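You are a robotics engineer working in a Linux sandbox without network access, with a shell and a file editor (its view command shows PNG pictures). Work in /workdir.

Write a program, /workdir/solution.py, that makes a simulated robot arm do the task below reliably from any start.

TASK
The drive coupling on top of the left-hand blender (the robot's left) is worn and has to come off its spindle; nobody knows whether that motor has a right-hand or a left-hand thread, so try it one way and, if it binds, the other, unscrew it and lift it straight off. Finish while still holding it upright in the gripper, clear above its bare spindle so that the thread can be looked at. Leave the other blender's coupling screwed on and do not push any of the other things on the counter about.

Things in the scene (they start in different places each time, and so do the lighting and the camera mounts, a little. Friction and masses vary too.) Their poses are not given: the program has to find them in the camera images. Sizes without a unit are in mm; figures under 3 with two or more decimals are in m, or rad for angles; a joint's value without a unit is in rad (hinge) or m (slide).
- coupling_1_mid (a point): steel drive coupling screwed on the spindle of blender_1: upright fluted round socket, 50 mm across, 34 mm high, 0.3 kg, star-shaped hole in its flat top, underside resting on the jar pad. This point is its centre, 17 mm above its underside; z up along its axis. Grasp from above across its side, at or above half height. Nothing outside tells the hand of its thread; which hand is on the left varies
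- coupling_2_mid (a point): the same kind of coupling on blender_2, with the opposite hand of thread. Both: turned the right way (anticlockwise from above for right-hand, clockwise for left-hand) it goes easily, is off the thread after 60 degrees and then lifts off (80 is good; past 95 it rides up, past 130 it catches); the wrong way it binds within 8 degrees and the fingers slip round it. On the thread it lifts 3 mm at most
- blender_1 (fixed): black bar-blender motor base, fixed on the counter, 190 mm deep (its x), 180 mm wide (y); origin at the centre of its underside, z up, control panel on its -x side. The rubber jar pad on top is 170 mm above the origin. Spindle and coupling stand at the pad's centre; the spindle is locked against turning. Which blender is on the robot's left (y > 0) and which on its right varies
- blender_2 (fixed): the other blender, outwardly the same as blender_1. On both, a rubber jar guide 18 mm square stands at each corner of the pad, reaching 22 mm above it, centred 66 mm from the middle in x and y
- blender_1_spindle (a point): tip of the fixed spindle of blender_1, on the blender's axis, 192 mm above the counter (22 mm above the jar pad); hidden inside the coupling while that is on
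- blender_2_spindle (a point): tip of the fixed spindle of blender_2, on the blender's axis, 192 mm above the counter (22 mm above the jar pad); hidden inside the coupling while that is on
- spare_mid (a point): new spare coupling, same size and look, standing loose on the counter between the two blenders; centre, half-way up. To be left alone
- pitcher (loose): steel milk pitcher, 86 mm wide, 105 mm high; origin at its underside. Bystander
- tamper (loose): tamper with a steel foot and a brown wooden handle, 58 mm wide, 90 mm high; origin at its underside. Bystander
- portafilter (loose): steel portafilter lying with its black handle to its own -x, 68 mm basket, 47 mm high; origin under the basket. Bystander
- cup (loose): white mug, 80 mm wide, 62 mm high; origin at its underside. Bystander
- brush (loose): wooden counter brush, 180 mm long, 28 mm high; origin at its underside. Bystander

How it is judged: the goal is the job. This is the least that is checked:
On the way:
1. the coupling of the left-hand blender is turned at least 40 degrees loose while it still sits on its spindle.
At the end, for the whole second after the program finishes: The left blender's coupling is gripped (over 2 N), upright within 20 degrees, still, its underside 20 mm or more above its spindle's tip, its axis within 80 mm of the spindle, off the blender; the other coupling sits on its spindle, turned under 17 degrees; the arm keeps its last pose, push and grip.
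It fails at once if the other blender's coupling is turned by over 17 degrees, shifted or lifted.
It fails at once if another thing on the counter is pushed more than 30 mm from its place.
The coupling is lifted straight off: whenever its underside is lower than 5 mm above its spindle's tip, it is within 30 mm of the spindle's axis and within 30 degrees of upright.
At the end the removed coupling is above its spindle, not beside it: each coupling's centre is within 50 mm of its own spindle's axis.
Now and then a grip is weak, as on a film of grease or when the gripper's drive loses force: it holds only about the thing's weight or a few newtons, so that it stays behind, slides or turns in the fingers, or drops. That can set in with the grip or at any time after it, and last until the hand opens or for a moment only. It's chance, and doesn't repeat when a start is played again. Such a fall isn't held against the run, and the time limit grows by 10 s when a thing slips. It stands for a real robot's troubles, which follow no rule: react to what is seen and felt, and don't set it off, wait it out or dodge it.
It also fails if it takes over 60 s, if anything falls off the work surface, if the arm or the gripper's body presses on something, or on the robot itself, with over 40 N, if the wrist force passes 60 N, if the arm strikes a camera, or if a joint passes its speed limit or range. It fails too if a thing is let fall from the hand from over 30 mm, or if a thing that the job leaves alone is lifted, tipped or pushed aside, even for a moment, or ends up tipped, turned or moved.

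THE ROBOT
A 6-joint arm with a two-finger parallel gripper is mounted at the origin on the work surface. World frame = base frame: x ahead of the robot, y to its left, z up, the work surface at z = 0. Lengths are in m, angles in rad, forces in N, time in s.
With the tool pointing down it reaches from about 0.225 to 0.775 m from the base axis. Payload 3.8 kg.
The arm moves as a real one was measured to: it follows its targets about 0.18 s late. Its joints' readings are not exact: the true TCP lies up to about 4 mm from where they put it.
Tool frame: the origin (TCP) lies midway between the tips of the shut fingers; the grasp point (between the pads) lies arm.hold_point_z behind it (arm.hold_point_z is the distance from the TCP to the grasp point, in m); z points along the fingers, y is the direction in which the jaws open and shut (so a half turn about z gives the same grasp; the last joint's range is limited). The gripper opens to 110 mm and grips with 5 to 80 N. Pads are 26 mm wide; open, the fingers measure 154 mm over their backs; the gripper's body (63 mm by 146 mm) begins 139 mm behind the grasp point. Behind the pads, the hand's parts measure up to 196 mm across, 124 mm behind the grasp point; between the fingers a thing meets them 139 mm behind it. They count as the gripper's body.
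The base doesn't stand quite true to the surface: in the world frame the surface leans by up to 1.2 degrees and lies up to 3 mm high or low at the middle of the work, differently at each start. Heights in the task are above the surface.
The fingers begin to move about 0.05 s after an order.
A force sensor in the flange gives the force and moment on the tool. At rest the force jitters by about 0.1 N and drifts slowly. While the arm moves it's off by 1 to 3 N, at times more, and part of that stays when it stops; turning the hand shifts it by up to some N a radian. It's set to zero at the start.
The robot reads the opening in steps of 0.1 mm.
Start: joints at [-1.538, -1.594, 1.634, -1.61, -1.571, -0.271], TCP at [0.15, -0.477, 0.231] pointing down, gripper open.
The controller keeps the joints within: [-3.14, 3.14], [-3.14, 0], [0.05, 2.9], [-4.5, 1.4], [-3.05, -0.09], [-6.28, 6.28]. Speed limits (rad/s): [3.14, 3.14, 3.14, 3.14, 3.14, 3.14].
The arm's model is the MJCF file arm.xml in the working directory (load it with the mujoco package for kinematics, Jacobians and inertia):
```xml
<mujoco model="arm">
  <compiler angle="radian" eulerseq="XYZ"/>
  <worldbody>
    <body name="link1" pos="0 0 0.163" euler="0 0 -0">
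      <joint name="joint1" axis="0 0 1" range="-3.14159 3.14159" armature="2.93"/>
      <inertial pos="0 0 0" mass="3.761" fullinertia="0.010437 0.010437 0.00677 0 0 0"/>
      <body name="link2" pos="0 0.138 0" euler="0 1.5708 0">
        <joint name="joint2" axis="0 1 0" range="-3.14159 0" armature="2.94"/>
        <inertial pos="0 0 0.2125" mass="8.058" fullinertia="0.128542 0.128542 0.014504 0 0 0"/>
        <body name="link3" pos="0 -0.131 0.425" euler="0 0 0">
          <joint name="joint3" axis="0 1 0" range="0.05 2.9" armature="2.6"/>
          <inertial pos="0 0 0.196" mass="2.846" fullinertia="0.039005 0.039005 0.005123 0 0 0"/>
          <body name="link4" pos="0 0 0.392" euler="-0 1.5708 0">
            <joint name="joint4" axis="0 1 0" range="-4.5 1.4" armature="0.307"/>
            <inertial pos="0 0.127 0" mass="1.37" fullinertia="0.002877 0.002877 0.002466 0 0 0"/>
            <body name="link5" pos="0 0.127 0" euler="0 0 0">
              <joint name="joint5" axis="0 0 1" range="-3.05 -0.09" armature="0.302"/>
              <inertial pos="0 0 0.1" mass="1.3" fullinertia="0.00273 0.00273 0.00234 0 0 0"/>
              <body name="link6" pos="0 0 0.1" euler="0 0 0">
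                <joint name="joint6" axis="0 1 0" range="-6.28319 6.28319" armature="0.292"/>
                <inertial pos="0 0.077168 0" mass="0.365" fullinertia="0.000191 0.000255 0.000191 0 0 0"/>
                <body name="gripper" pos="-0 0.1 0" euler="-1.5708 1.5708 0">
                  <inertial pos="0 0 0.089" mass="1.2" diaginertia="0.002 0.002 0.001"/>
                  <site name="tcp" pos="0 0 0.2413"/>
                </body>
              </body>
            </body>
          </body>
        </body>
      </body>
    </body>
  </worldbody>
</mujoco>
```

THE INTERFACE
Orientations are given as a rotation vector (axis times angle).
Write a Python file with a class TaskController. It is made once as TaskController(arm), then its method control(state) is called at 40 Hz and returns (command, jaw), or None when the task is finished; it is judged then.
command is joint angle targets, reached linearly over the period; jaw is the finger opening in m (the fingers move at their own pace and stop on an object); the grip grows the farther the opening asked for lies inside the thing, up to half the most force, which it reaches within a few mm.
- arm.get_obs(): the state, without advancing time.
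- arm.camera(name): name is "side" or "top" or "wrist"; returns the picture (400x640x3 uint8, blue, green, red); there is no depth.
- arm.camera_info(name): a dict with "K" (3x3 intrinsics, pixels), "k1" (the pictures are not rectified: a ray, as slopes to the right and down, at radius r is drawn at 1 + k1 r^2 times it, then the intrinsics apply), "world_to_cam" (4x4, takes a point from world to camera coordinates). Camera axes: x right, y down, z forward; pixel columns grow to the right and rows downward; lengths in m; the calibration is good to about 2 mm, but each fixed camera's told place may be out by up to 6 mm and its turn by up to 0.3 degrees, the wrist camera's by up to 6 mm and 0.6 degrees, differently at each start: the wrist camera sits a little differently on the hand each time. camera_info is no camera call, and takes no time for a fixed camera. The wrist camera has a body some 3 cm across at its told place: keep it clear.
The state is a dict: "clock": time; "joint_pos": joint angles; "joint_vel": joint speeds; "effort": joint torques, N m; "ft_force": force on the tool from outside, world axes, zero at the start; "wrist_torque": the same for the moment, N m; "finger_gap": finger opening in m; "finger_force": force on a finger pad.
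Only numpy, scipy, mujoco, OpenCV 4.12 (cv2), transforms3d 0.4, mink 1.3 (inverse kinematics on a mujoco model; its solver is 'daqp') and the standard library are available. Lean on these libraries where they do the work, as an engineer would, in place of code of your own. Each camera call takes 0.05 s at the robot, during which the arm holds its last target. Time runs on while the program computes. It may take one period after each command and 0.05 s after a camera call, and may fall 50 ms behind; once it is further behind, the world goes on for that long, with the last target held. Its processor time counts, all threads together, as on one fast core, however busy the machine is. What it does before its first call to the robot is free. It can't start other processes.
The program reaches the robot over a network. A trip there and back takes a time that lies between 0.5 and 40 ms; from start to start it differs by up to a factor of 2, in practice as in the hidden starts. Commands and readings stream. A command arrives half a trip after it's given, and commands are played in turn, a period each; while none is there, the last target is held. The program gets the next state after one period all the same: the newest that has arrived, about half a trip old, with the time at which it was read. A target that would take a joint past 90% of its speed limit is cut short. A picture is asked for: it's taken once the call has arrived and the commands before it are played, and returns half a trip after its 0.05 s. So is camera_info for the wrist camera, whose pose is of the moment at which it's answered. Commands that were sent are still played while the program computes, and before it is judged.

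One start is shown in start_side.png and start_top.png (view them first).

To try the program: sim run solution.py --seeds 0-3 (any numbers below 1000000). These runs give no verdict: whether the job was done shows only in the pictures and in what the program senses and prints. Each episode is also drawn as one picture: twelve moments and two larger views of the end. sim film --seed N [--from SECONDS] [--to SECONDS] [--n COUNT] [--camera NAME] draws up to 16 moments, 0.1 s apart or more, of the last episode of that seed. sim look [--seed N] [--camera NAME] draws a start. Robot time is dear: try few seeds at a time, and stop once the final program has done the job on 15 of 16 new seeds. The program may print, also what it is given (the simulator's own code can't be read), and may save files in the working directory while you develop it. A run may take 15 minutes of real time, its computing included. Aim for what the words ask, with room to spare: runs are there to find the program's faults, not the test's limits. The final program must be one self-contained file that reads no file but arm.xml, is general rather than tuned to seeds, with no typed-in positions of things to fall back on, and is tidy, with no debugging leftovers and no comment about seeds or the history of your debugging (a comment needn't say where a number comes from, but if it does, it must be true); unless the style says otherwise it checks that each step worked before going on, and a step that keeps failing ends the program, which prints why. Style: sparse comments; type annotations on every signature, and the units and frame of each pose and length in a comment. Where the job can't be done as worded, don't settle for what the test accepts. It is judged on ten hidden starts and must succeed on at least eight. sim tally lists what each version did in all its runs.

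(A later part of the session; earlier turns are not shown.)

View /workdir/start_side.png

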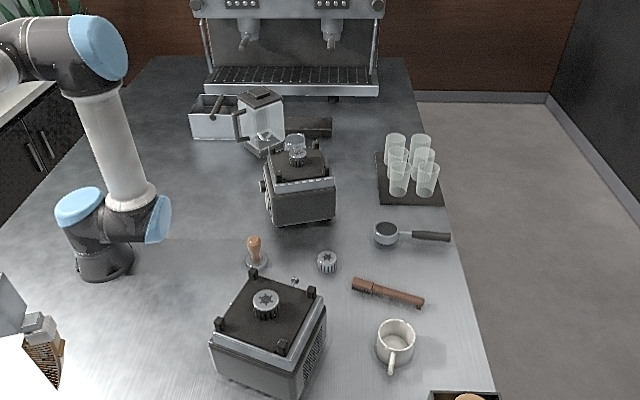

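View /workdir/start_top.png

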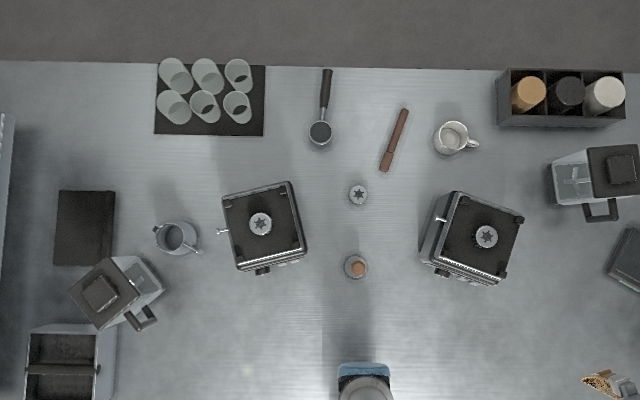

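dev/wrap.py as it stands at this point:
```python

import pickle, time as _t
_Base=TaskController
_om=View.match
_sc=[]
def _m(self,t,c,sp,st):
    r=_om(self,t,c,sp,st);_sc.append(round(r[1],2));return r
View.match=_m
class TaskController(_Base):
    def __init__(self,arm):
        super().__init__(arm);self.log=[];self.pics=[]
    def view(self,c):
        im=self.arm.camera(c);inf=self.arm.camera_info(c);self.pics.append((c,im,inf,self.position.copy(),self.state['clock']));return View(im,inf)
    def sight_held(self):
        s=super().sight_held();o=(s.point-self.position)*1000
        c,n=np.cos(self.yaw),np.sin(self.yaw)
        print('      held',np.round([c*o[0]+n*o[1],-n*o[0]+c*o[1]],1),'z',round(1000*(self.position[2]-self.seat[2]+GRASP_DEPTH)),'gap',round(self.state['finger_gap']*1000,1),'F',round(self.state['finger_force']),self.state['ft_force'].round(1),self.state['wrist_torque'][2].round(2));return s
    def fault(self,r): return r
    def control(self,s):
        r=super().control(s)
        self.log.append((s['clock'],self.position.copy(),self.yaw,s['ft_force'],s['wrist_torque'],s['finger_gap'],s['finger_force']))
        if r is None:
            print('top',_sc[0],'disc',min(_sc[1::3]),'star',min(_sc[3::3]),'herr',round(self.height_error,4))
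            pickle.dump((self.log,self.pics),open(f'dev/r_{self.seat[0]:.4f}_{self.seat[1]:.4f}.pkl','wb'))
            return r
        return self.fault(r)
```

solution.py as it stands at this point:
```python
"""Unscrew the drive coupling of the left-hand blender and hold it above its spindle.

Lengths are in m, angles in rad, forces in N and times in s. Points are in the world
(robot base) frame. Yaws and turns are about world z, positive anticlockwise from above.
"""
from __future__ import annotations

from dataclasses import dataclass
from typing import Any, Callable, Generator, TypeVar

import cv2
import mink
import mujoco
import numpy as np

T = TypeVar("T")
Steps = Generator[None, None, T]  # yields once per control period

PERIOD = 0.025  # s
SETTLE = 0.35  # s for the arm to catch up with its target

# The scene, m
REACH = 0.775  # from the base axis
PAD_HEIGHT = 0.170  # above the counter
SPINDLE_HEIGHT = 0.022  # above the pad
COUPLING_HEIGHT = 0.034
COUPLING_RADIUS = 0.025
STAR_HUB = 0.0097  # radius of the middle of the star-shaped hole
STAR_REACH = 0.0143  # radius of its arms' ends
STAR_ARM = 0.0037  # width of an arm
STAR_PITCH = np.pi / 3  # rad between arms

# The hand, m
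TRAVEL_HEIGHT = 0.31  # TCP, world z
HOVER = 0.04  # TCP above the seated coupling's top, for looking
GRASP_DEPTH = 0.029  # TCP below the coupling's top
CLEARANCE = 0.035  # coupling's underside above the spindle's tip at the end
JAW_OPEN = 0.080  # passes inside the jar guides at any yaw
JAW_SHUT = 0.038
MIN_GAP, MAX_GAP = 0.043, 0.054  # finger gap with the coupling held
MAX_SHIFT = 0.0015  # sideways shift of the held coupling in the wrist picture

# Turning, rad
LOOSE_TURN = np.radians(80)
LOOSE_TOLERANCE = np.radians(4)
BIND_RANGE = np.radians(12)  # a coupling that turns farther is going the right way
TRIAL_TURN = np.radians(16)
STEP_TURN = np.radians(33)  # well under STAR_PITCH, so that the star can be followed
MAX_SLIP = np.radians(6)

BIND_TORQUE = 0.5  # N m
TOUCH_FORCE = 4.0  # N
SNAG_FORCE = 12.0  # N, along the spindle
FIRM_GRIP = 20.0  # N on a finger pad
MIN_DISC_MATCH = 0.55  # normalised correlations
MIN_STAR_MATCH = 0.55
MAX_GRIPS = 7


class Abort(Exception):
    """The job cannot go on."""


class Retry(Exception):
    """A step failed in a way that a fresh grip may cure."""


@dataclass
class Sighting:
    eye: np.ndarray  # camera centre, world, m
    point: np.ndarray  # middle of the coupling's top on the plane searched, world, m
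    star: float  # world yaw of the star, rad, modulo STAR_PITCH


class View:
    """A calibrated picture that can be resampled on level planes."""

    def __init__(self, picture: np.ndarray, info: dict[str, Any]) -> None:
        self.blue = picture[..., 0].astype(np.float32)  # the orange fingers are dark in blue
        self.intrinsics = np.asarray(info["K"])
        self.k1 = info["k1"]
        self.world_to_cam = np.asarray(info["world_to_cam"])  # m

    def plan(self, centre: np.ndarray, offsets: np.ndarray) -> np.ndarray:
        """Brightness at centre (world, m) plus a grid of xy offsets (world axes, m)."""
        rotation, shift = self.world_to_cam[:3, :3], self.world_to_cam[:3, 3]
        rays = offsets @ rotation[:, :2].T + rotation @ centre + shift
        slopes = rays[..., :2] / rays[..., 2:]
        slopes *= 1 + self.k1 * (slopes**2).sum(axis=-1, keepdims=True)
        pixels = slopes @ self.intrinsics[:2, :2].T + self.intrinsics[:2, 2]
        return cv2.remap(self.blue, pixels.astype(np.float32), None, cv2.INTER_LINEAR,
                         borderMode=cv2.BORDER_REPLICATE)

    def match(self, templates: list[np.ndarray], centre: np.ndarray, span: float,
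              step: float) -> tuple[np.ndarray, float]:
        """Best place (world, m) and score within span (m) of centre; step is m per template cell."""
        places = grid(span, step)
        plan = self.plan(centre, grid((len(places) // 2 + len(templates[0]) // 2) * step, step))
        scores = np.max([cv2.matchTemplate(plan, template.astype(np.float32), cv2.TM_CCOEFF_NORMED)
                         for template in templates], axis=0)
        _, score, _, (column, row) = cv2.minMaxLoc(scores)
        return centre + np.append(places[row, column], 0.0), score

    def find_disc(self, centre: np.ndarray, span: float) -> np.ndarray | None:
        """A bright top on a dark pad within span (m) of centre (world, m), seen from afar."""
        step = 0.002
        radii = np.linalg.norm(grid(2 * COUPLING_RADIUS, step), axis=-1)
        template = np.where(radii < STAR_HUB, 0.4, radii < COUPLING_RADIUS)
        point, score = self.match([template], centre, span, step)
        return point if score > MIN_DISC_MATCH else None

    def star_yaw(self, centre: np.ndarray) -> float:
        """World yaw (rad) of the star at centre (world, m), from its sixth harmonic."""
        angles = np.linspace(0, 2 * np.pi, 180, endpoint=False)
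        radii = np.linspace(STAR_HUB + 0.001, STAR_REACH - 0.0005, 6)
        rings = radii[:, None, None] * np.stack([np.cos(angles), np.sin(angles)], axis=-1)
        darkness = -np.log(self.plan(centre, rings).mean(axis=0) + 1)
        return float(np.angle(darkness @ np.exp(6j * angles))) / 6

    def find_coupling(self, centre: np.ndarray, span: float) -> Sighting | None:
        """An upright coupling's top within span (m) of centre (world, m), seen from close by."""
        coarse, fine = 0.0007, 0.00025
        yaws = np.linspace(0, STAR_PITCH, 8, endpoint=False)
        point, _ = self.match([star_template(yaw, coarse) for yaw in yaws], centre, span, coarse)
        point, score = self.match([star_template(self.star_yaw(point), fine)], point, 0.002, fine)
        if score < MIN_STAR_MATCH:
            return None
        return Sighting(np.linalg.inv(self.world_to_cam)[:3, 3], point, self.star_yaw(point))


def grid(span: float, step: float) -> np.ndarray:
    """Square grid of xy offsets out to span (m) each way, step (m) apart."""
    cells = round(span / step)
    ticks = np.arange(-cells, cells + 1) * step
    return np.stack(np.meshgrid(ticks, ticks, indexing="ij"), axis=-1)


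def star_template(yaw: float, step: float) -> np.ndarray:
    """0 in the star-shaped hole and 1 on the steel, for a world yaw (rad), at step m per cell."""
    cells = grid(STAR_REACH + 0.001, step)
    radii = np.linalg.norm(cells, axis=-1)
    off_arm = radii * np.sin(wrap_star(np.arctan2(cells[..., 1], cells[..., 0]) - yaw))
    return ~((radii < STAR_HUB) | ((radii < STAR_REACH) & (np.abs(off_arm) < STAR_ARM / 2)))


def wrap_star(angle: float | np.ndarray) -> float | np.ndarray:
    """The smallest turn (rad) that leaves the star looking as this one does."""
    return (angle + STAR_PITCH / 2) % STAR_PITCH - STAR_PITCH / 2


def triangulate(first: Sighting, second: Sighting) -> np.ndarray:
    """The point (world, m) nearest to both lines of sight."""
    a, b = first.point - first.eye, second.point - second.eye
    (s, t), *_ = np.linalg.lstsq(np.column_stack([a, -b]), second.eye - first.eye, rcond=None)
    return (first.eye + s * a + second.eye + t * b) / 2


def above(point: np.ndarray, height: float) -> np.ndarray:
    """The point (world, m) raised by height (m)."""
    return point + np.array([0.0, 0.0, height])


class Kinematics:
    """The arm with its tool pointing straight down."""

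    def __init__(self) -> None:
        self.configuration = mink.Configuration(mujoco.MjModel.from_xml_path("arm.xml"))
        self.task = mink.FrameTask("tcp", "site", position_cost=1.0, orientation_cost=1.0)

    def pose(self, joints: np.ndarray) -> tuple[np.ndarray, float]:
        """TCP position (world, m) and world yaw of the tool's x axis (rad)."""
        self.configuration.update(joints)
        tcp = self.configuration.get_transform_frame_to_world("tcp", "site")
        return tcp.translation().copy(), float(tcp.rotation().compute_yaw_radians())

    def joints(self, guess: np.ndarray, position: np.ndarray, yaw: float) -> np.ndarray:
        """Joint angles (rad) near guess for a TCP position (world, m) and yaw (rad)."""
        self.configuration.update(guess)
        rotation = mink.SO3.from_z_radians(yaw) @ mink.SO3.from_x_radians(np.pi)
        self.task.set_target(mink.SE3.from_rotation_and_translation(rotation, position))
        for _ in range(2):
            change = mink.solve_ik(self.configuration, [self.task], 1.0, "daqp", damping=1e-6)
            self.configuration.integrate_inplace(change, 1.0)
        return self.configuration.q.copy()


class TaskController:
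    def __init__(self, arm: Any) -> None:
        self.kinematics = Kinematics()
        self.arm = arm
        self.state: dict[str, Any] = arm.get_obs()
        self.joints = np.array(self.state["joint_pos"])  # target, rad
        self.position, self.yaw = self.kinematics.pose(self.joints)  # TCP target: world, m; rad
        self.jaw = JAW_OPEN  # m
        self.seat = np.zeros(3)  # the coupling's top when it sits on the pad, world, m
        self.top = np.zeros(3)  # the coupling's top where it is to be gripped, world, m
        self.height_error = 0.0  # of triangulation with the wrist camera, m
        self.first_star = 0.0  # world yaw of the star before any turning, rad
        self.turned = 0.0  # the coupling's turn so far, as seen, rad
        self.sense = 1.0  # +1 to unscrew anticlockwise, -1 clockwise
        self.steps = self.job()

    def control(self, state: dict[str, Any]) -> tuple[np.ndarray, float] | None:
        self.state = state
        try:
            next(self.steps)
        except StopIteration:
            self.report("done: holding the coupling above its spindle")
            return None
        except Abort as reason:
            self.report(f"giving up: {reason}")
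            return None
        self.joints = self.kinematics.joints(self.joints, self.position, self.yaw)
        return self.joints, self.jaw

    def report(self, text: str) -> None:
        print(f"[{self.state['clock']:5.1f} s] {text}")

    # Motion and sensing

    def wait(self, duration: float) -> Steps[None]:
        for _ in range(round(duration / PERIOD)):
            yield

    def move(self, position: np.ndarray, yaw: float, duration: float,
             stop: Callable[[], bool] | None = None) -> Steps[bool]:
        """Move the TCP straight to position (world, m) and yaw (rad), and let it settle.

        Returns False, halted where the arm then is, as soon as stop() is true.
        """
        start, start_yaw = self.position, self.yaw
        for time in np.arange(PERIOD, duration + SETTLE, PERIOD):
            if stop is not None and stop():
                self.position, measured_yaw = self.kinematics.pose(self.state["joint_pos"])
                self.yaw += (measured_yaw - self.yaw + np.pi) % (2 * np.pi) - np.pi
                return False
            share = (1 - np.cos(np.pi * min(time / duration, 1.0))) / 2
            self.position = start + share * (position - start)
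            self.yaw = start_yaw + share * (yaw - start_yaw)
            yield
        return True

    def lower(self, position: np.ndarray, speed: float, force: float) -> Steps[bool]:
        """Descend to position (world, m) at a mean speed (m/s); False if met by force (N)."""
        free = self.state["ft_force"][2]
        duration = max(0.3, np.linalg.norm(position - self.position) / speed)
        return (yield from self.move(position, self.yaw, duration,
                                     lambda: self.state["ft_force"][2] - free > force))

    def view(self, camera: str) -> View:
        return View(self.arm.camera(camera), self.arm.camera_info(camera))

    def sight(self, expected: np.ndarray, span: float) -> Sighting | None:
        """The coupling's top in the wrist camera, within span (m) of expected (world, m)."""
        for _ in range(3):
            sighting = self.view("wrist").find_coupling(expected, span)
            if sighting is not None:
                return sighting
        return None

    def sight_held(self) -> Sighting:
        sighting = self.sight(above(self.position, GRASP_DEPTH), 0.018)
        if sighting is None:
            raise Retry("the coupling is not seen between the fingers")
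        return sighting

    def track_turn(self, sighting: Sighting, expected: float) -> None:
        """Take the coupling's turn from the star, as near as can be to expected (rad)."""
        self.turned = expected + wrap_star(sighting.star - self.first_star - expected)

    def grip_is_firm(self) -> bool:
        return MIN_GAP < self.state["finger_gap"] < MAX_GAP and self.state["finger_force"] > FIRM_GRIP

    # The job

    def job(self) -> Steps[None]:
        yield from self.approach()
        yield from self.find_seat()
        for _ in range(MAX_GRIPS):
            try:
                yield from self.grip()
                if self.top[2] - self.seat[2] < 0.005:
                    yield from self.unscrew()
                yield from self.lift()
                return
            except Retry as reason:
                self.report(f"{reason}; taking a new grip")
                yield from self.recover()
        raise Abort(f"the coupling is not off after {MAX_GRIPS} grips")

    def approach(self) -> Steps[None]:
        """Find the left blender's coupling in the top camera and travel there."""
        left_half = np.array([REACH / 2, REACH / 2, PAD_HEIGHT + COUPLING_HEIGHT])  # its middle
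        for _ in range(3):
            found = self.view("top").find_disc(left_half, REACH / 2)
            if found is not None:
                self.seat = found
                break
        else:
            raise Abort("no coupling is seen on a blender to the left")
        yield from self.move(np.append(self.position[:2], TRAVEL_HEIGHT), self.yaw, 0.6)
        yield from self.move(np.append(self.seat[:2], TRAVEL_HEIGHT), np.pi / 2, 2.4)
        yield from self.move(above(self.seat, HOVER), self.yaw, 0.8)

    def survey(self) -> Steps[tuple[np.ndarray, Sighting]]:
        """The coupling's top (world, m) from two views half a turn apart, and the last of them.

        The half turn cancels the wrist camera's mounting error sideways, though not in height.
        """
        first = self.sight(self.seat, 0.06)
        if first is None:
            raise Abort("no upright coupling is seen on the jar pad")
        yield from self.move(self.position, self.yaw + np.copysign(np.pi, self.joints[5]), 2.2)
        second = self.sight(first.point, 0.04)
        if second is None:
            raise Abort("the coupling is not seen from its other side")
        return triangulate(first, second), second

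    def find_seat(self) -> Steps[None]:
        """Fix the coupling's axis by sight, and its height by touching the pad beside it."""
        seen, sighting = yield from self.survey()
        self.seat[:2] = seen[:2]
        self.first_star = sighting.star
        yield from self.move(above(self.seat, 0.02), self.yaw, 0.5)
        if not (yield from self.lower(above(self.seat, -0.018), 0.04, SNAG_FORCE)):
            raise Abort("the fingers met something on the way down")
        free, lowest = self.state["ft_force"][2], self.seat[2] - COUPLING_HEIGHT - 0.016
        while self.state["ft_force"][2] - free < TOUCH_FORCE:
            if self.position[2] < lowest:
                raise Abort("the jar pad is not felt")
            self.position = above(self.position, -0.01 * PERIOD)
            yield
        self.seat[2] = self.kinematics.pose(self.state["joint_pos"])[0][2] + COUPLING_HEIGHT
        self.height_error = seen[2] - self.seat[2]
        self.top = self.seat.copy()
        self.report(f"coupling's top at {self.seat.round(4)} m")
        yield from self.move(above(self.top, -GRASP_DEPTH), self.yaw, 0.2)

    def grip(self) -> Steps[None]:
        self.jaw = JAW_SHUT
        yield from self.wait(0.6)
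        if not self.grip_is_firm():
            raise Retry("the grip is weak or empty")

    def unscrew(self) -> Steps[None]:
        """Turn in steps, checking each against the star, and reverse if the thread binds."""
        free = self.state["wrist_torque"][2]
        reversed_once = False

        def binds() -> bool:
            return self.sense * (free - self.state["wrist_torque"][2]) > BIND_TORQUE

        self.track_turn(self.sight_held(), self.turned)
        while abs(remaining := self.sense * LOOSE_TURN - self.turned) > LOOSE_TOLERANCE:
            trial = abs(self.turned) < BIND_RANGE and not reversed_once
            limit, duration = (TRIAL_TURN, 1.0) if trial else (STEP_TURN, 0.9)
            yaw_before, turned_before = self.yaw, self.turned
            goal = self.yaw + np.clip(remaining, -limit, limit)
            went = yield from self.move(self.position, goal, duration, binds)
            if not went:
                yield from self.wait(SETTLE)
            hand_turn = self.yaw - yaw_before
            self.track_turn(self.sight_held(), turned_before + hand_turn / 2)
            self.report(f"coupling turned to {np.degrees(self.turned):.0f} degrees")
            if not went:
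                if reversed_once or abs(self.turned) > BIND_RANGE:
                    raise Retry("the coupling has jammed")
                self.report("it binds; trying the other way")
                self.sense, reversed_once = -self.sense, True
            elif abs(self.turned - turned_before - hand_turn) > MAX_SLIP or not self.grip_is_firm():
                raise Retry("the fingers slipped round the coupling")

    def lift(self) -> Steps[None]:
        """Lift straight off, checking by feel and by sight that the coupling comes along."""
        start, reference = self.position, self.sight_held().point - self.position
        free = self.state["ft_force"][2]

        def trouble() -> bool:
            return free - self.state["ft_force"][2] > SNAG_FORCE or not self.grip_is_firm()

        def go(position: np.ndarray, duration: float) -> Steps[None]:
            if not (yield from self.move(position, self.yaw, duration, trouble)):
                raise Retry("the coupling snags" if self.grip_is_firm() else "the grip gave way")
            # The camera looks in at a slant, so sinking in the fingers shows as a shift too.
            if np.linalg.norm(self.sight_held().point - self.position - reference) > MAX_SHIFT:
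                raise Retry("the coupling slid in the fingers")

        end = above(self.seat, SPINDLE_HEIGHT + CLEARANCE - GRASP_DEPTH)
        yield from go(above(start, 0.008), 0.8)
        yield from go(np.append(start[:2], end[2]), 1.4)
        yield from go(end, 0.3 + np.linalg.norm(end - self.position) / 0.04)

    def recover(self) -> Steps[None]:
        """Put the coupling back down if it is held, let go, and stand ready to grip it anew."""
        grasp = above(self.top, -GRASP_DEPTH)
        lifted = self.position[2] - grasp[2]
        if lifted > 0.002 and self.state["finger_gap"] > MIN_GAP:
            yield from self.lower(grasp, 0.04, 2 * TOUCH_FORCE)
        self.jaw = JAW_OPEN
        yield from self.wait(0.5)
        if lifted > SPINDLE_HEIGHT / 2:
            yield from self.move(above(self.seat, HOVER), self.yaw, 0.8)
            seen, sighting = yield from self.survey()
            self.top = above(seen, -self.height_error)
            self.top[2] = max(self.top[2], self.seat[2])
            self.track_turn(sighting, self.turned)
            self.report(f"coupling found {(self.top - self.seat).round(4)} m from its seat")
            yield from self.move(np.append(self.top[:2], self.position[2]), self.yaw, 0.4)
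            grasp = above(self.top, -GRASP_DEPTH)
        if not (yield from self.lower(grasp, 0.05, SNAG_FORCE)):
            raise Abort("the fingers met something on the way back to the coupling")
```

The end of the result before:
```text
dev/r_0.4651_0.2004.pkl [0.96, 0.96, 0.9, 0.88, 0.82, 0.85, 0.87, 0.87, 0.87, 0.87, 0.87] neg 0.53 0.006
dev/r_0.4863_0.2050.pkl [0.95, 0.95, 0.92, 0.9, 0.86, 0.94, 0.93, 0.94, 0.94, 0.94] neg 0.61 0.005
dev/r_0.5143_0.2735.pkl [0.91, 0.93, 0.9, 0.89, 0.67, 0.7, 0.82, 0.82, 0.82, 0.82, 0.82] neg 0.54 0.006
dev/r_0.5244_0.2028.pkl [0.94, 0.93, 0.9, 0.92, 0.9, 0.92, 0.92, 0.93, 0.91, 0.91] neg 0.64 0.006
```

```bash
cd /workdir; cat > dev/t5.py <<'E'
import sys;sys.path.insert(0,'.')
import solution as S, pickle,glob,numpy as np,time,cv2
for sig in (0.0015,0.0025,0.004):
  sc=[]
  def m(self,templates,centre,span,step):
    hp=lambda a:cv2.GaussianBlur(a,(0,0),0.0004/step)-cv2.GaussianBlur(a,(0,0),sig/step)
    places=S.grid(span,step)
    plan=hp(np.log(10+self.plan(centre,S.grid((len(places)//2+len(templates[0])//2)*step,step))))
    s=np.max([cv2.matchTemplate(plan,hp(t.astype(np.float32)),cv2.TM_CCOEFF_NORMED) for t in templates],axis=0)
    _,score,_,(c,r)=cv2.minMaxLoc(s);sc.append(round(score,2))
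    return centre+np.append(places[r,c],0),score
  S.View.match=m
  for f in sorted(glob.glob('dev/r_*.pkl')):
    L,P=pickle.load(open(f,'rb'));o=[];neg=[]
    for c,im,inf,pos,t in P:
        if c!='wrist':continue
        v=S.View(im,inf);hover=t<9
        e=pos+[0,0,-0.04 if hover else 0.029]
        s=v.find_coupling(e,0.06 if hover else 0.018)
        o.append(sc[-1])
        for d in([.07,0,0],[-.07,0,0],[0,.07,0],[0,-.07,0]): v.find_coupling(e+d,0.035);neg.append(sc[-1])
    print(sig,o,'neg',max(neg))
E
python3 dev/t5.py
```

```text
0.0015 [0.93, 0.93, 0.87, 0.86, 0.86, 0.85, 0.81, 0.81, 0.82, 0.83, 0.83] neg 0.3
0.0015 [0.92, 0.9, 0.93, 0.89, 0.9, 0.92, 0.92, 0.93, 0.93, 0.93] neg 0.29
0.0015 [0.85, 0.83, 0.8, 0.79, 0.8, 0.84, 0.89, 0.89, 0.9, 0.9, 0.9] neg 0.28
0.0015 [0.89, 0.89, 0.93, 0.92, 0.88, 0.89, 0.89, 0.91, 0.91, 0.91] neg 0.27
0.0025 [0.96, 0.96, 0.91, 0.9, 0.9, 0.89, 0.87, 0.87, 0.88, 0.88, 0.88] neg 0.36
0.0025 [0.95, 0.94, 0.95, 0.92, 0.93, 0.95, 0.95, 0.95, 0.96, 0.95] neg 0.35
0.0025 [0.9, 0.88, 0.86, 0.85, 0.85, 0.88, 0.91, 0.91, 0.92, 0.92, 0.92] neg 0.36
0.0025 [0.92, 0.92, 0.95, 0.94, 0.92, 0.93, 0.93, 0.94, 0.94, 0.94] neg 0.35
0.004 [0.97, 0.97, 0.92, 0.92, 0.92, 0.92, 0.9, 0.9, 0.91, 0.91, 0.91] neg 0.42
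0.004 [0.96, 0.95, 0.95, 0.93, 0.94, 0.96, 0.96, 0.96, 0.96, 0.96] neg 0.43
0.004 [0.92, 0.91, 0.9, 0.88, 0.85, 0.89, 0.92, 0.92, 0.92, 0.92, 0.93] neg 0.42
0.004 [0.94, 0.94, 0.96, 0.95, 0.94, 0.95, 0.95, 0.95, 0.95, 0.95] neg 0.44
```

```bash
cd /workdir; python3 - <<'E'
s=open('solution.py').read()
def rep(a,b):
    global s
    assert s.count(a)==1,a
    s=s.replace(a,b)
i=s.index('    def match(');j=s.index('    def find_disc(')
s=s[:i]+'''    def match(self, templates: list[np.ndarray], centre: np.ndarray, span: float, step: float,
              edges_only: bool) -> tuple[np.ndarray, float]:
        """Best place (world, m) and score within span (m) of centre; step is m per template cell."""
        places = grid(span, step)
        plan = self.plan(centre, grid((len(places) // 2 + len(templates[0]) // 2) * step, step))
        templates = [template.astype(np.float32) for template in templates]
        if edges_only:
            plan = band_pass(np.log(plan + 10), step)
            templates = [band_pass(template, step) for template in templates]
        scores = [cv2.matchTemplate(plan, template, cv2.TM_CCOEFF_NORMED) for template in templates]
        _, score, _, (column, row) = cv2.minMaxLoc(np.max(scores, axis=0))
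        return centre + np.append(places[row, column], 0.0), score

'''+s[j:]
rep("centre, span, step)\n        return point if","centre, span, step, edges_only=False)\n        return point if")
rep('''        point, _ = self.match([star_template(yaw, coarse) for yaw in yaws], centre, span, coarse)
        point, score = self.match([star_template(self.star_yaw(point), fine)], point, 0.002, fine)
''','''        templates = [star_template(yaw, coarse) for yaw in yaws]
        point, _ = self.match(templates, centre, span, coarse, edges_only=True)
        templates = [star_template(self.star_yaw(point), fine)]
        point, score = self.match(templates, point, 0.002, fine, edges_only=True)
''')
rep('''def star_template(''','''def band_pass(plan: np.ndarray, step: float) -> np.ndarray:
    """Drop noise and soft shadows from a plan of step m per cell."""
    return cv2.GaussianBlur(plan, (0, 0), 0.0004 / step) - cv2.GaussianBlur(plan, (0, 0), 0.0025 / step)


def star_template(''')
rep('''        self.steps = self.job()
''','''        self.free_force = 0.0  # world z readings with the hand free: N
        self.free_torque = 0.0  # N m
        self.steps = self.job()
''')
rep('''        free = self.state["ft_force"][2]
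        duration = max(0.3, np.linalg.norm(position - self.position) / speed)
        return (yield from self.move(position, self.yaw, duration,
                                     lambda: self.state["ft_force"][2] - free > force))
''','''        duration = max(0.3, np.linalg.norm(position - self.position) / speed)
        return (yield from self.move(position, self.yaw, duration, lambda: self.upthrust() > force))

    def tare(self) -> None:
        self.free_force = self.state["ft_force"][2]
        self.free_torque = self.state["wrist_torque"][2]

    def upthrust(self) -> float:
        """Force on the tool along world z since the last tare, N."""
        return self.state["ft_force"][2] - self.free_force
''')
rep('''        return triangulate(first, second), second''','''        self.tare()
        return triangulate(first, second), second''')
rep('''        free, lowest = self.state["ft_force"][2], self.seat[2] - COUPLING_HEIGHT - 0.016
        while self.state["ft_force"][2] - free < TOUCH_FORCE:''','''        self.tare()
        lowest = self.seat[2] - COUPLING_HEIGHT - 0.016
        while self.upthrust() < TOUCH_FORCE:''')
rep('''        self.jaw = JAW_SHUT
''','''        self.tare()
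        self.jaw = JAW_SHUT
''')
rep('''        free = self.state["wrist_torque"][2]
''','')
rep('(free - self.state["wrist_torque"][2])','(self.free_torque - self.state["wrist_torque"][2])')
rep('''        free = self.state["ft_force"][2]

        def trouble() -> bool:
            return free - self.state["ft_force"][2] > SNAG_FORCE''','''
        def trouble() -> bool:
            return self.upthrust() < -SNAG_FORCE''')
rep("SNAG_FORCE = 12.0","SNAG_FORCE = 14.0")
open('solution.py','w').write(s)
w=open('dev/wrap.py').read()
w=w.replace("def _m(self,t,c,sp,st):\n    r=_om(self,t,c,sp,st)","def _m(self,*a,**k):\n    r=_om(self,*a,**k)").replace("'disc',min(_sc[1::3]),'star',min(_sc[3::3])","'star',min(_sc[2::2])")
open('dev/wrap.py','w').write(w)
E
cat > dev/f_drop.py <<'E'
_W=TaskController
class TaskController(_W):
    t0=None
    def fault(self,r):
        h=self.position[2]-self.seat[2]+GRASP_DEPTH
        if self.t0 is None and self.jaw==JAW_SHUT and h>HH: self.t0=self.state['clock'];print('FAULT',self.t0)
        if self.t0 is not None and self.state['clock']<self.t0+0.5: return r[0],max(r[1],0.0502)
        return r
E
(cat solution.py dev/wrap.py dev/f_drop.py; echo HH=0.0568) > dev/d_drop.py; sim run dev/d_drop.py --seeds 4-6
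```

```text
seed 4: ran (35.76 s)
  peaks (forces smoothed over 0.04 s; joint_speed as a share of its limit): {'wrist_N': 20.94, 'joint_speed': 0.7}
  printed:
    [ 11.1 s] coupling's top at [0.5572 0.2303 0.2069] m
          held [-2.8  0.5] z 0 gap 47.5 F 40 [ 8.4  4.4 -0.6] -0.11
          held [-3.   0.6] z 0 gap 47.5 F 40 [ 8.2  6.  -0.6] -0.12
    [ 13.6 s] coupling turned to 16 degrees
          held [-2.8  0.7] z 0 gap 47.5 F 40 [ 6.8  7.5 -1.1] -0.12
    [ 14.9 s] coupling turned to 49 degrees
          held [-2.7  0.7] z 0 gap 47.5 F 40 [3.9 8.5 0. ] -0.09
    [ 16.2 s] coupling turned to 80 degrees
          held [-2.7  0.7] z 0 gap 47.5 F 40 [3.9 8.5 0. ] -0.09
          held [-5.8  0.4] z 8 gap 46.6 F 30 [ 3.2  7.7 -2.9] -0.06
    [ 17.4 s] the coupling slid in the fingers; taking a new grip
          held [-2.9  0.5] z 0 gap 46.6 F 40 [3.3 7.  0.5] -0.06
          held [-2.9  0.5] z 0 gap 46.6 F 40 [3.3 7.  0.5] -0.06
          held [-3.2  0.4] z 8 gap 46.6 F 40 [ 3.6  7.5 -2.6] -0.07
    FAULT 22.425
    [ 22.5 s] the grip gave way; taking a new grip
    [ 27.6 s] coupling found [-0.0004 -0.0007  0.    ] m from its seat
          held [-2.9  0.5] z 0 gap 46.6 F 40 [ 4.5 -2.3  0.7] -0.05
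          held [-2.9  0.5] z 0 gap 46.6 F 40 [ 4.5 -2.3  0.7] -0.05
          held [-2.9  0.5] z 8 gap 46.6 F 40 [ 4.4 -2.4 -3.1] -0.06
          held [-2.9  0.5] z 57 gap 46.6 F 40 [ 4.9 -2.2 -3. ] -0.05
          held [-2.9  0.5] z 57 gap 46.6 F 40 [ 4.4 -2.5 -3.1] -0.06
    [ 34.4 s] done: holding the coupling above its spindle
    top 0.91 star 0.9 herr -0.0085
seed 5: ran (33.51 s)
  peaks (forces smoothed over 0.04 s; joint_speed as a share of its limit): {'wrist_N': 33.42, 'joint_speed': 0.7}
  printed:
    [ 11.2 s] coupling's top at [0.497  0.2699 0.2057] m
          held [-5.1  1.6] z 0 gap 47.5 F 40 [ 0.8 -7.8 -0.3] -0.3
          held [-4.8  1.9] z 0 gap 47.5 F 40 [ 3.1 -9.1 -0.2] -0.32
    [ 13.7 s] coupling turned to 16 degrees
          held [-4.7  1.8] z 0 gap 47.5 F 40 [ 5.2 -7.9  1.4] -0.24
    [ 15.0 s] coupling turned to 49 degrees
          held [-4.5  1.6] z 0 gap 47.5 F 40 [ 7.2 -6.3  1.6] -0.17
    [ 16.3 s] coupling turned to 80 degrees
          held [-4.5  1.6] z 0 gap 47.5 F 40 [ 7.2 -6.3  1.6] -0.17
          held [-5.3  1.7] z 8 gap 47.5 F 40 [ 5.4 -4.3 -4.1] -0.12
    FAULT 18.9167
    [ 19.0 s] the grip gave way; taking a new grip
    [ 24.1 s] coupling found [ 0.0003 -0.0008  0.    ] m from its seat
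          held [-5.1  2.2] z 0 gap 47.5 F 40 [-2.1 -2.4  0.7] -0.14
          held [-5.   2.2] z 0 gap 47.5 F 40 [-3.3 -2.4  1.4] -0.09
    [ 28.4 s] coupling turned to 80 degrees
          held [-5.   2.2] z 0 gap 47.5 F 40 [-3.3 -2.4  1.4] -0.09
          held [-5.   2.2] z 8 gap 47.5 F 40 [-2.8 -2.7 -3.5] -0.15
          held [-5.   2.2] z 57 gap 47.5 F 40 [-2.4 -3.  -3.3] -0.14
          held [-5.   2.2] z 57 gap 47.5 F 40 [-2.5 -2.9 -3.3] -0.13
    [ 32.1 s] done: holding the coupling above its spindle
    top 0.86 star 0.91 herr -0.0187
seed 6: ran (32.06 s)
  peaks (forces smoothed over 0.04 s; joint_speed as a share of its limit): {'wrist_N': 44.37, 'joint_speed': 0.7}
  printed:
    [ 11.0 s] coupling's top at [0.5171 0.2118 0.2078] m
          held [2.1 2.1] z 0 gap 47.5 F 40 [-6.6 -9.8 -0.3] 0.39
          held [2.4 2.2] z 0 gap 47.5 F 40 [ -4.  -11.2  -1.2] 0.39
    [ 13.5 s] coupling turned to 16 degrees
          held [2.6 2.3] z 0 gap 47.5 F 40 [  0.1 -11.3  -0.1] 0.34
    [ 14.8 s] coupling turned to 49 degrees
          held [2.7 2.3] z 0 gap 47.5 F 40 [ 3.1 -9.3  0.6] 0.25
    [ 16.1 s] coupling turned to 80 degrees
          held [2.7 2.3] z 0 gap 47.5 F 40 [ 3.1 -9.3  0.6] 0.25
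          held [2.  2.2] z 8 gap 47.5 F 40 [ 1.3 -9.5 -3.1] 0.28
    FAULT 18.7083
    [ 18.8 s] the grip gave way; taking a new grip
    [ 23.9 s] coupling found [-0.      0.0009  0.0001] m from its seat
          held [2.2 2.1] z 0 gap 47.5 F 40 [-6.1 -1.6  0.8] 0.11
          held [2.2 2.1] z 0 gap 47.5 F 40 [-6.1 -1.6  0.8] 0.11
          held [2.2 2.1] z 8 gap 47.5 F 40 [-6.1 -0.8 -2.9] 0.12
          held [2.2 2.1] z 57 gap 47.5 F 40 [-6.3 -0.6 -2.8] 0.13
          held [2.2 2.1] z 57 gap 47.5 F 40 [-6.2 -0.5 -2.7] 0.13
    [ 30.7 s] done: holding the coupling above its spindle
    top 0.92 star 0.86 herr 0.0059
seed 4 drawn, picture: /workdir/pics/film_21_4.png
seed 5 drawn, picture: /workdir/pics/film_21_5.png
seed 6 drawn, picture: /workdir/pics/film_21_6.png
3 run
```

```bash
cd /workdir; python3 - <<'E'
import pickle,glob,numpy as np
np.set_printoptions(precision=1,suppress=True)
L,P=pickle.load(open(glob.glob('dev/r_0.5171*')[0],'rb'))
for l in L[::3]:
    if 18.6<l[0]<20.8: print(round(l[0],2),round(l[1][2]*1000,1),l[3],round(l[5]*1000,1),round(l[6]))
E
```

View /workdir/pics/film_21_6.png

```text
18.66 235.2 [ 1.4 -9.8 -2.9] 47.5 40
18.73 235.8 [ 1.8 -9.9 -2.5] 47.5 40
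18.81 233.1 [  1.3 -10.   -2.6] 49.5 3
18.88 232.2 [  1.3 -10.   -1.6] 50.0 1
18.96 230.5 [ 0.8 -9.6 -0.5] 50.1 0
19.03 228.0 [ 1.1 -9.2  0.3] 50.1 0
19.11 224.9 [  1.4 -10.2   0.8] 50.1 0
19.18 221.2 [ 0.9 -9.4  0.9] 50.1 0
19.26 217.1 [ 1.  -9.7  0.4] 50.1 0
19.33 212.7 [ 1.3 -9.7  0.5] 41.2 0
19.41 208.0 [ 1.3 -9.7  1.4] 38.6 0
19.48 203.3 [ 1.5 -9.5  0.9] 38.1 0
19.56 198.7 [  1.8 -10.1   1. ] 38.1 0
19.63 206.4 [ -3.5 -10.1  26.8] 37.9 14
19.71 206.4 [ -7.  -10.5  47.8] 41.0 24
19.78 206.4 [ 1.6 -9.6 -0.8] 64.0 0
19.86 206.4 [ 1.8 -9.6  0.2] 76.7 0
19.93 206.4 [ 1.2 -9.9  0.4] 79.3 0
20.01 206.4 [ 1.3 -9.7  0.4] 79.9 0
20.08 206.4 [ 1.3 -9.2  0.2] 80.0 0
20.16 206.7 [ 1.5 -9.5  0.1] 80.0 0
20.23 208.8 [ 1.3 -9.5  0.4] 80.0 0
20.31 212.4 [ 1.1 -9.8 -0.2] 80.0 0
20.38 217.3 [ 1.6 -9.6 -0.7] 80.0 0
20.46 223.0 [ 1.7 -9.2 -0.6] 80.0 0
20.53 229.1 [ 0.8 -9.7 -0.1] 80.0 0
20.61 235.0 [ 0.3 -9.7 -0.3] 80.0 0
20.68 240.3 [ 0.7 -9.3 -0.7] 80.0 0
20.76 244.3 [  1.  -10.    0.6] 80.0 0
```

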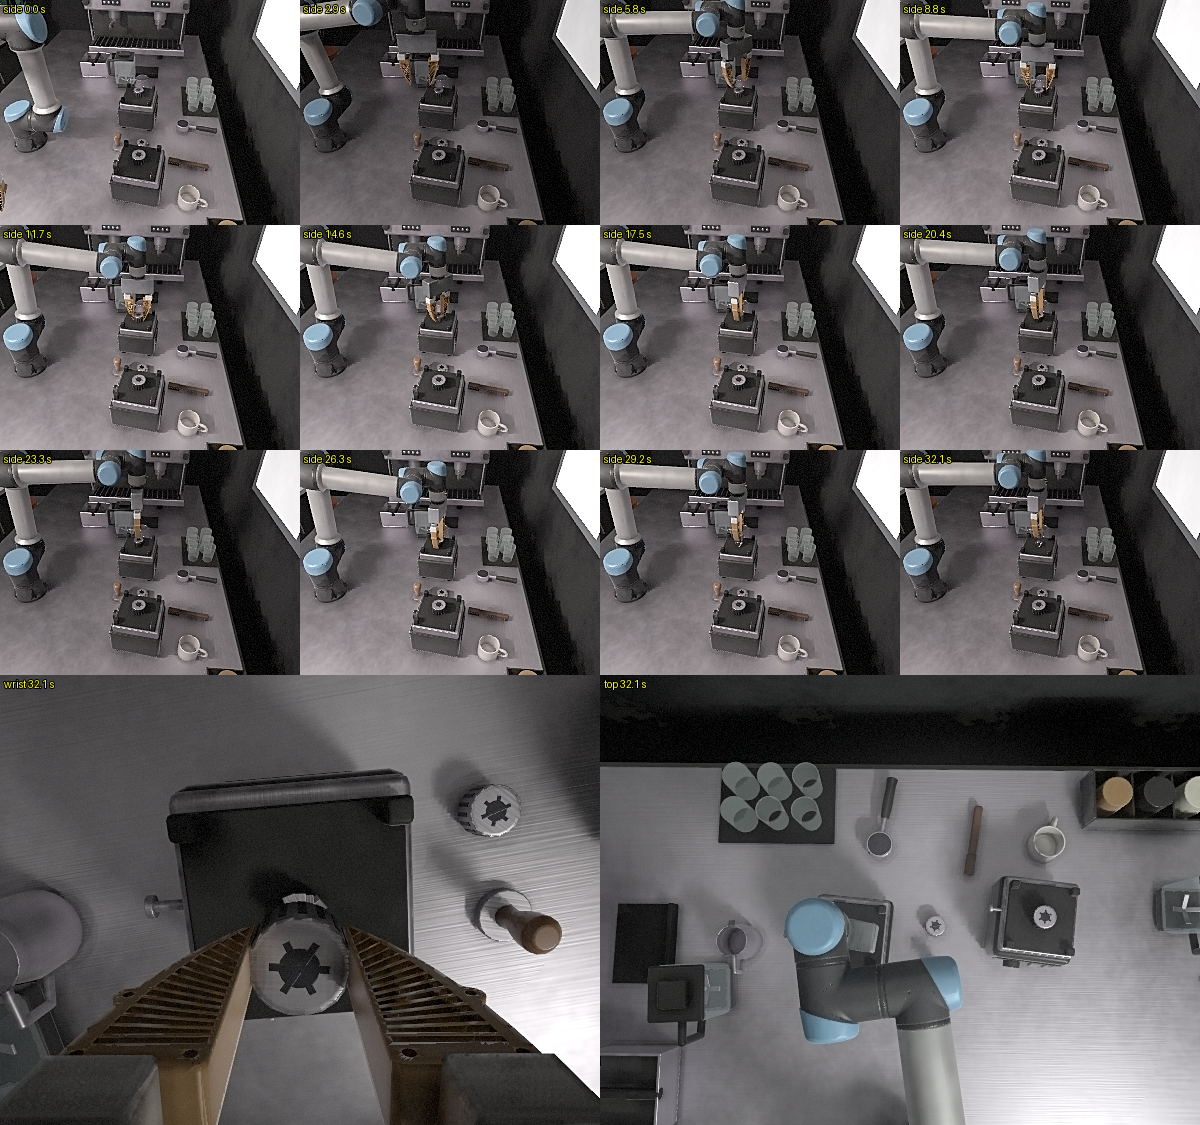

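```bash
cd /workdir; python3 - <<'E'
s=open('solution.py').read()
def rep(a,b):
    global s
    assert s.count(a)==1,a
    s=s.replace(a,b)
rep('''        if lifted > 0.002 and self.state["finger_gap"] > MIN_GAP:
            yield from self.lower(grasp, 0.04, 2 * TOUCH_FORCE)
''','''
        def landed_or_lost() -> bool:
            return self.upthrust() > TOUCH_FORCE or self.state["finger_gap"] < MIN_GAP

        if lifted > 0.002:
            yield from self.move(grasp, self.yaw, lifted / 0.014, landed_or_lost)
''')
rep("if lifted > SPINDLE_HEIGHT / 2:","if lifted > SPINDLE_HEIGHT / 2 or not self.is_seated():")
rep("if self.top[2] - self.seat[2] < 0.005:","if self.is_seated():")
rep('''    # The job
''','''    def is_seated(self) -> bool:
        return bool(np.linalg.norm(self.top - self.seat) < 0.005)

    # The job
''')
rep('''    def lower(self, position: np.ndarray, speed: float, force: float) -> Steps[bool]:
        """Descend to position (world, m) at a mean speed (m/s); False if met by force (N)."""
        duration = max(0.3, np.linalg.norm(position - self.position) / speed)
        return (yield from self.move(position, self.yaw, duration, lambda: self.upthrust() > force))
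''','''    def straddle(self, position: np.ndarray) -> Steps[None]:
        """Lower the open fingers round the coupling, to a TCP position (world, m)."""
        def blocked() -> bool:
            return self.upthrust() > 2 * TOUCH_FORCE

        duration = max(0.1, np.linalg.norm(position - self.position) / 0.03)
        if not (yield from self.move(position, self.yaw, duration, blocked)):
            yield from self.move(above(self.position, 0.01), self.yaw, 0.3)
            raise Abort("the fingers met something on the way down to the coupling")
''')
rep('''        if not (yield from self.lower(above(self.seat, -0.018), 0.04, SNAG_FORCE)):
            raise Abort("the fingers met something on the way down")
''','''        yield from self.straddle(above(self.seat, -0.018))
''')
rep('''        if not (yield from self.lower(grasp, 0.05, SNAG_FORCE)):
            raise Abort("the fingers met something on the way back to the coupling")
''','''        yield from self.straddle(grasp)
''')
rep('''            yield from self.move(np.append(self.top[:2], self.position[2]), self.yaw, 0.4)
''','''            yield from self.move(above(self.top, 0.01), self.yaw, 0.6)
''')
open('solution.py','w').write(s)
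E
(cat solution.py dev/wrap.py dev/f_drop.py; echo HH=0.0568) > dev/d_drop.py; sim run dev/d_drop.py --seeds 6-7 | grep -v held
cat > dev/f_back.py <<'E'
_W=TaskController
class TaskController(_W):
    n=0
    def sight_held(self):
        s=super().sight_held()
        if self.n==0 and self.position[2]-self.seat[2]+GRASP_DEPTH>0.05:
            self.n=1;print('FAULT false slide');raise Retry('injected')
        return s
E
cat solution.py dev/wrap.py dev/f_back.py > dev/d_back.py; sim run dev/d_back.py --seeds 8-9 | grep -v held
(cat solution.py dev/wrap.py; cat <<'E'
_W=TaskController
class TaskController(_W):
    n=0
    def lift(self):
        if self.n==0:
            self.n=1;print('FAULT lift while still on thread')
            yield from self.move(self.position,self.yaw-self.sense*0.9,1.2);self.turned-=self.sense*0.9
        yield from super().lift()
E
) > dev/d_snag.py; sim run dev/d_snag.py --seeds 10
```

```text
seed 6: ran (32.23 s)
  peaks (forces smoothed over 0.04 s; joint_speed as a share of its limit): {'wrist_N': 8.36, 'joint_speed': 0.7}
  printed:
    [ 11.3 s] coupling's top at [0.5171 0.2118 0.2078] m
    [ 13.8 s] coupling turned to 16 degrees
    [ 15.1 s] coupling turned to 49 degrees
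    [ 16.4 s] coupling turned to 80 degrees
    FAULT 19.0333
    [ 19.1 s] the grip gave way; taking a new grip
    [ 23.9 s] coupling found [0.0002 0.001  0.    ] m from its seat
    [ 30.9 s] done: holding the coupling above its spindle
    top 0.92 star 0.86 herr 0.0059
seed 7: ran (33.15 s)
  peaks (forces smoothed over 0.04 s; joint_speed as a share of its limit): {'wrist_N': 8.01, 'joint_speed': 0.7}
  printed:
    [ 11.4 s] coupling's top at [0.5207 0.2646 0.2074] m
    [ 13.4 s] coupling turned to 4 degrees
    [ 13.4 s] it binds; trying the other way
    [ 14.7 s] coupling turned to -28 degrees
    [ 16.0 s] coupling turned to -62 degrees
    [ 17.3 s] coupling turned to -80 degrees
    FAULT 19.9083
    [ 20.0 s] the grip gave way; taking a new grip
    [ 24.8 s] coupling found [ 0.0006 -0.0032  0.0014] m from its seat
    [ 31.8 s] done: holding the coupling above its spindle
    top 0.92 star 0.9 herr 0.0039
seed 6 drawn, picture: /workdir/pics/film_23_6.png
seed 7 drawn, picture: /workdir/pics/film_23_7.png
2 run
seed 8: ran (36.81 s)
  peaks (forces smoothed over 0.04 s; joint_speed as a share of its limit): {'wrist_N': 8.82, 'joint_speed': 0.7}
  printed:
    [ 11.7 s] coupling's top at [0.4942 0.2772 0.2041] m
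    [ 14.2 s] coupling turned to 16 degrees
    [ 15.5 s] coupling turned to 49 degrees
    [ 16.8 s] coupling turned to 80 degrees
    FAULT false slide
    [ 19.8 s] injected; taking a new grip
    [ 28.5 s] coupling found [0.0005 0.0001 0.    ] m from its seat
    [ 35.5 s] done: holding the coupling above its spindle
    top 0.91 star 0.94 herr 0.0062
seed 9: ran (40.53 s)
  peaks (forces smoothed over 0.04 s; joint_speed as a share of its limit): {'wrist_N': 9.04, 'joint_speed': 0.7}
  printed:
    [ 11.8 s] coupling's top at [0.5501 0.2084 0.2031] m
    [ 14.3 s] coupling turned to 4 degrees
    [ 14.3 s] the fingers slipped round the coupling; taking a new grip
    [ 16.7 s] coupling turned to 4 degrees
    [ 16.7 s] it binds; trying the other way
    [ 17.9 s] coupling turned to -27 degrees
    [ 19.2 s] coupling turned to -60 degrees
    [ 20.5 s] coupling turned to -81 degrees
    FAULT false slide
    [ 23.5 s] injected; taking a new grip
    [ 32.2 s] coupling found [0.0005 0.0003 0.0006] m from its seat
    [ 39.2 s] done: holding the coupling above its spindle
    top 0.9 star 0.88 herr -0.0021
seed 8 drawn, picture: /workdir/pics/film_25_8.png
seed 9 drawn, picture: /workdir/pics/film_25_9.png
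2 run
seed 10: ran (29.39 s)
  peaks (forces smoothed over 0.04 s; joint_speed as a share of its limit): {'wrist_N': 8.93, 'joint_speed': 0.7}
  printed:
    [ 11.4 s] coupling's top at [0.559  0.1973 0.2066] m
          held [ 1.8 -3.5] z 0 gap 47.5 F 40 [ 4.8 -1.9 -0.7] -0.08
          held [ 1.9 -3.5] z 0 gap 47.5 F 40 [ 6.7 -1.7 -0.9] -0.06
    [ 14.0 s] coupling turned to 16 degrees
          held [ 2.1 -3.4] z 0 gap 47.5 F 40 [ 6.9  0.3 -0.4] -0.03
    [ 15.2 s] coupling turned to 49 degrees
          held [ 2.1 -3.7] z 0 gap 47.4 F 23 [ 6.1  1.8 -0.5] 0.04
    [ 16.5 s] coupling turned to 80 degrees
    FAULT lift while still on thread
          held [ 2.1 -3.5] z 0 gap 47.5 F 23 [ 5.4 -1.9 -1.1] 0.02
          held [-1.1 -3.4] z 8 gap 47.0 F 23 [ 5.1 -0.6 -2.7] -0.02
    [ 19.3 s] the coupling slid in the fingers; taking a new grip
          held [ 1.7 -3.6] z 0 gap 46.6 F 40 [ 4.9 -1.1  0.6] -0.02
          held [ 2.2 -3.6] z 0 gap 46.6 F 40 [6.7 0.1 0.7] 0.01
    [ 23.1 s] coupling turned to 61 degrees
          held [ 2.  -3.7] z 0 gap 46.6 F 40 [6.2 1.2 0.8] 0.02
    [ 24.3 s] coupling turned to 80 degrees
          held [ 2.  -3.7] z 0 gap 46.6 F 40 [6.2 1.2 0.8] 0.02
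          held [ 1.6 -3.5] z 8 gap 46.6 F 40 [ 4.5  1.  -3.1] 0.07
          held [ 1.6 -3.5] z 57 gap 46.6 F 40 [ 4.7  1.3 -2.8] 0.06
          held [ 1.6 -3.5] z 57 gap 46.6 F 40 [ 4.6  1.5 -3.1] 0.06
    [ 28.0 s] done: holding the coupling above its spindle
    top 0.94 star 0.89 herr 0.008
seed 10 drawn, picture: /workdir/pics/film_26_10.png
1 run
```

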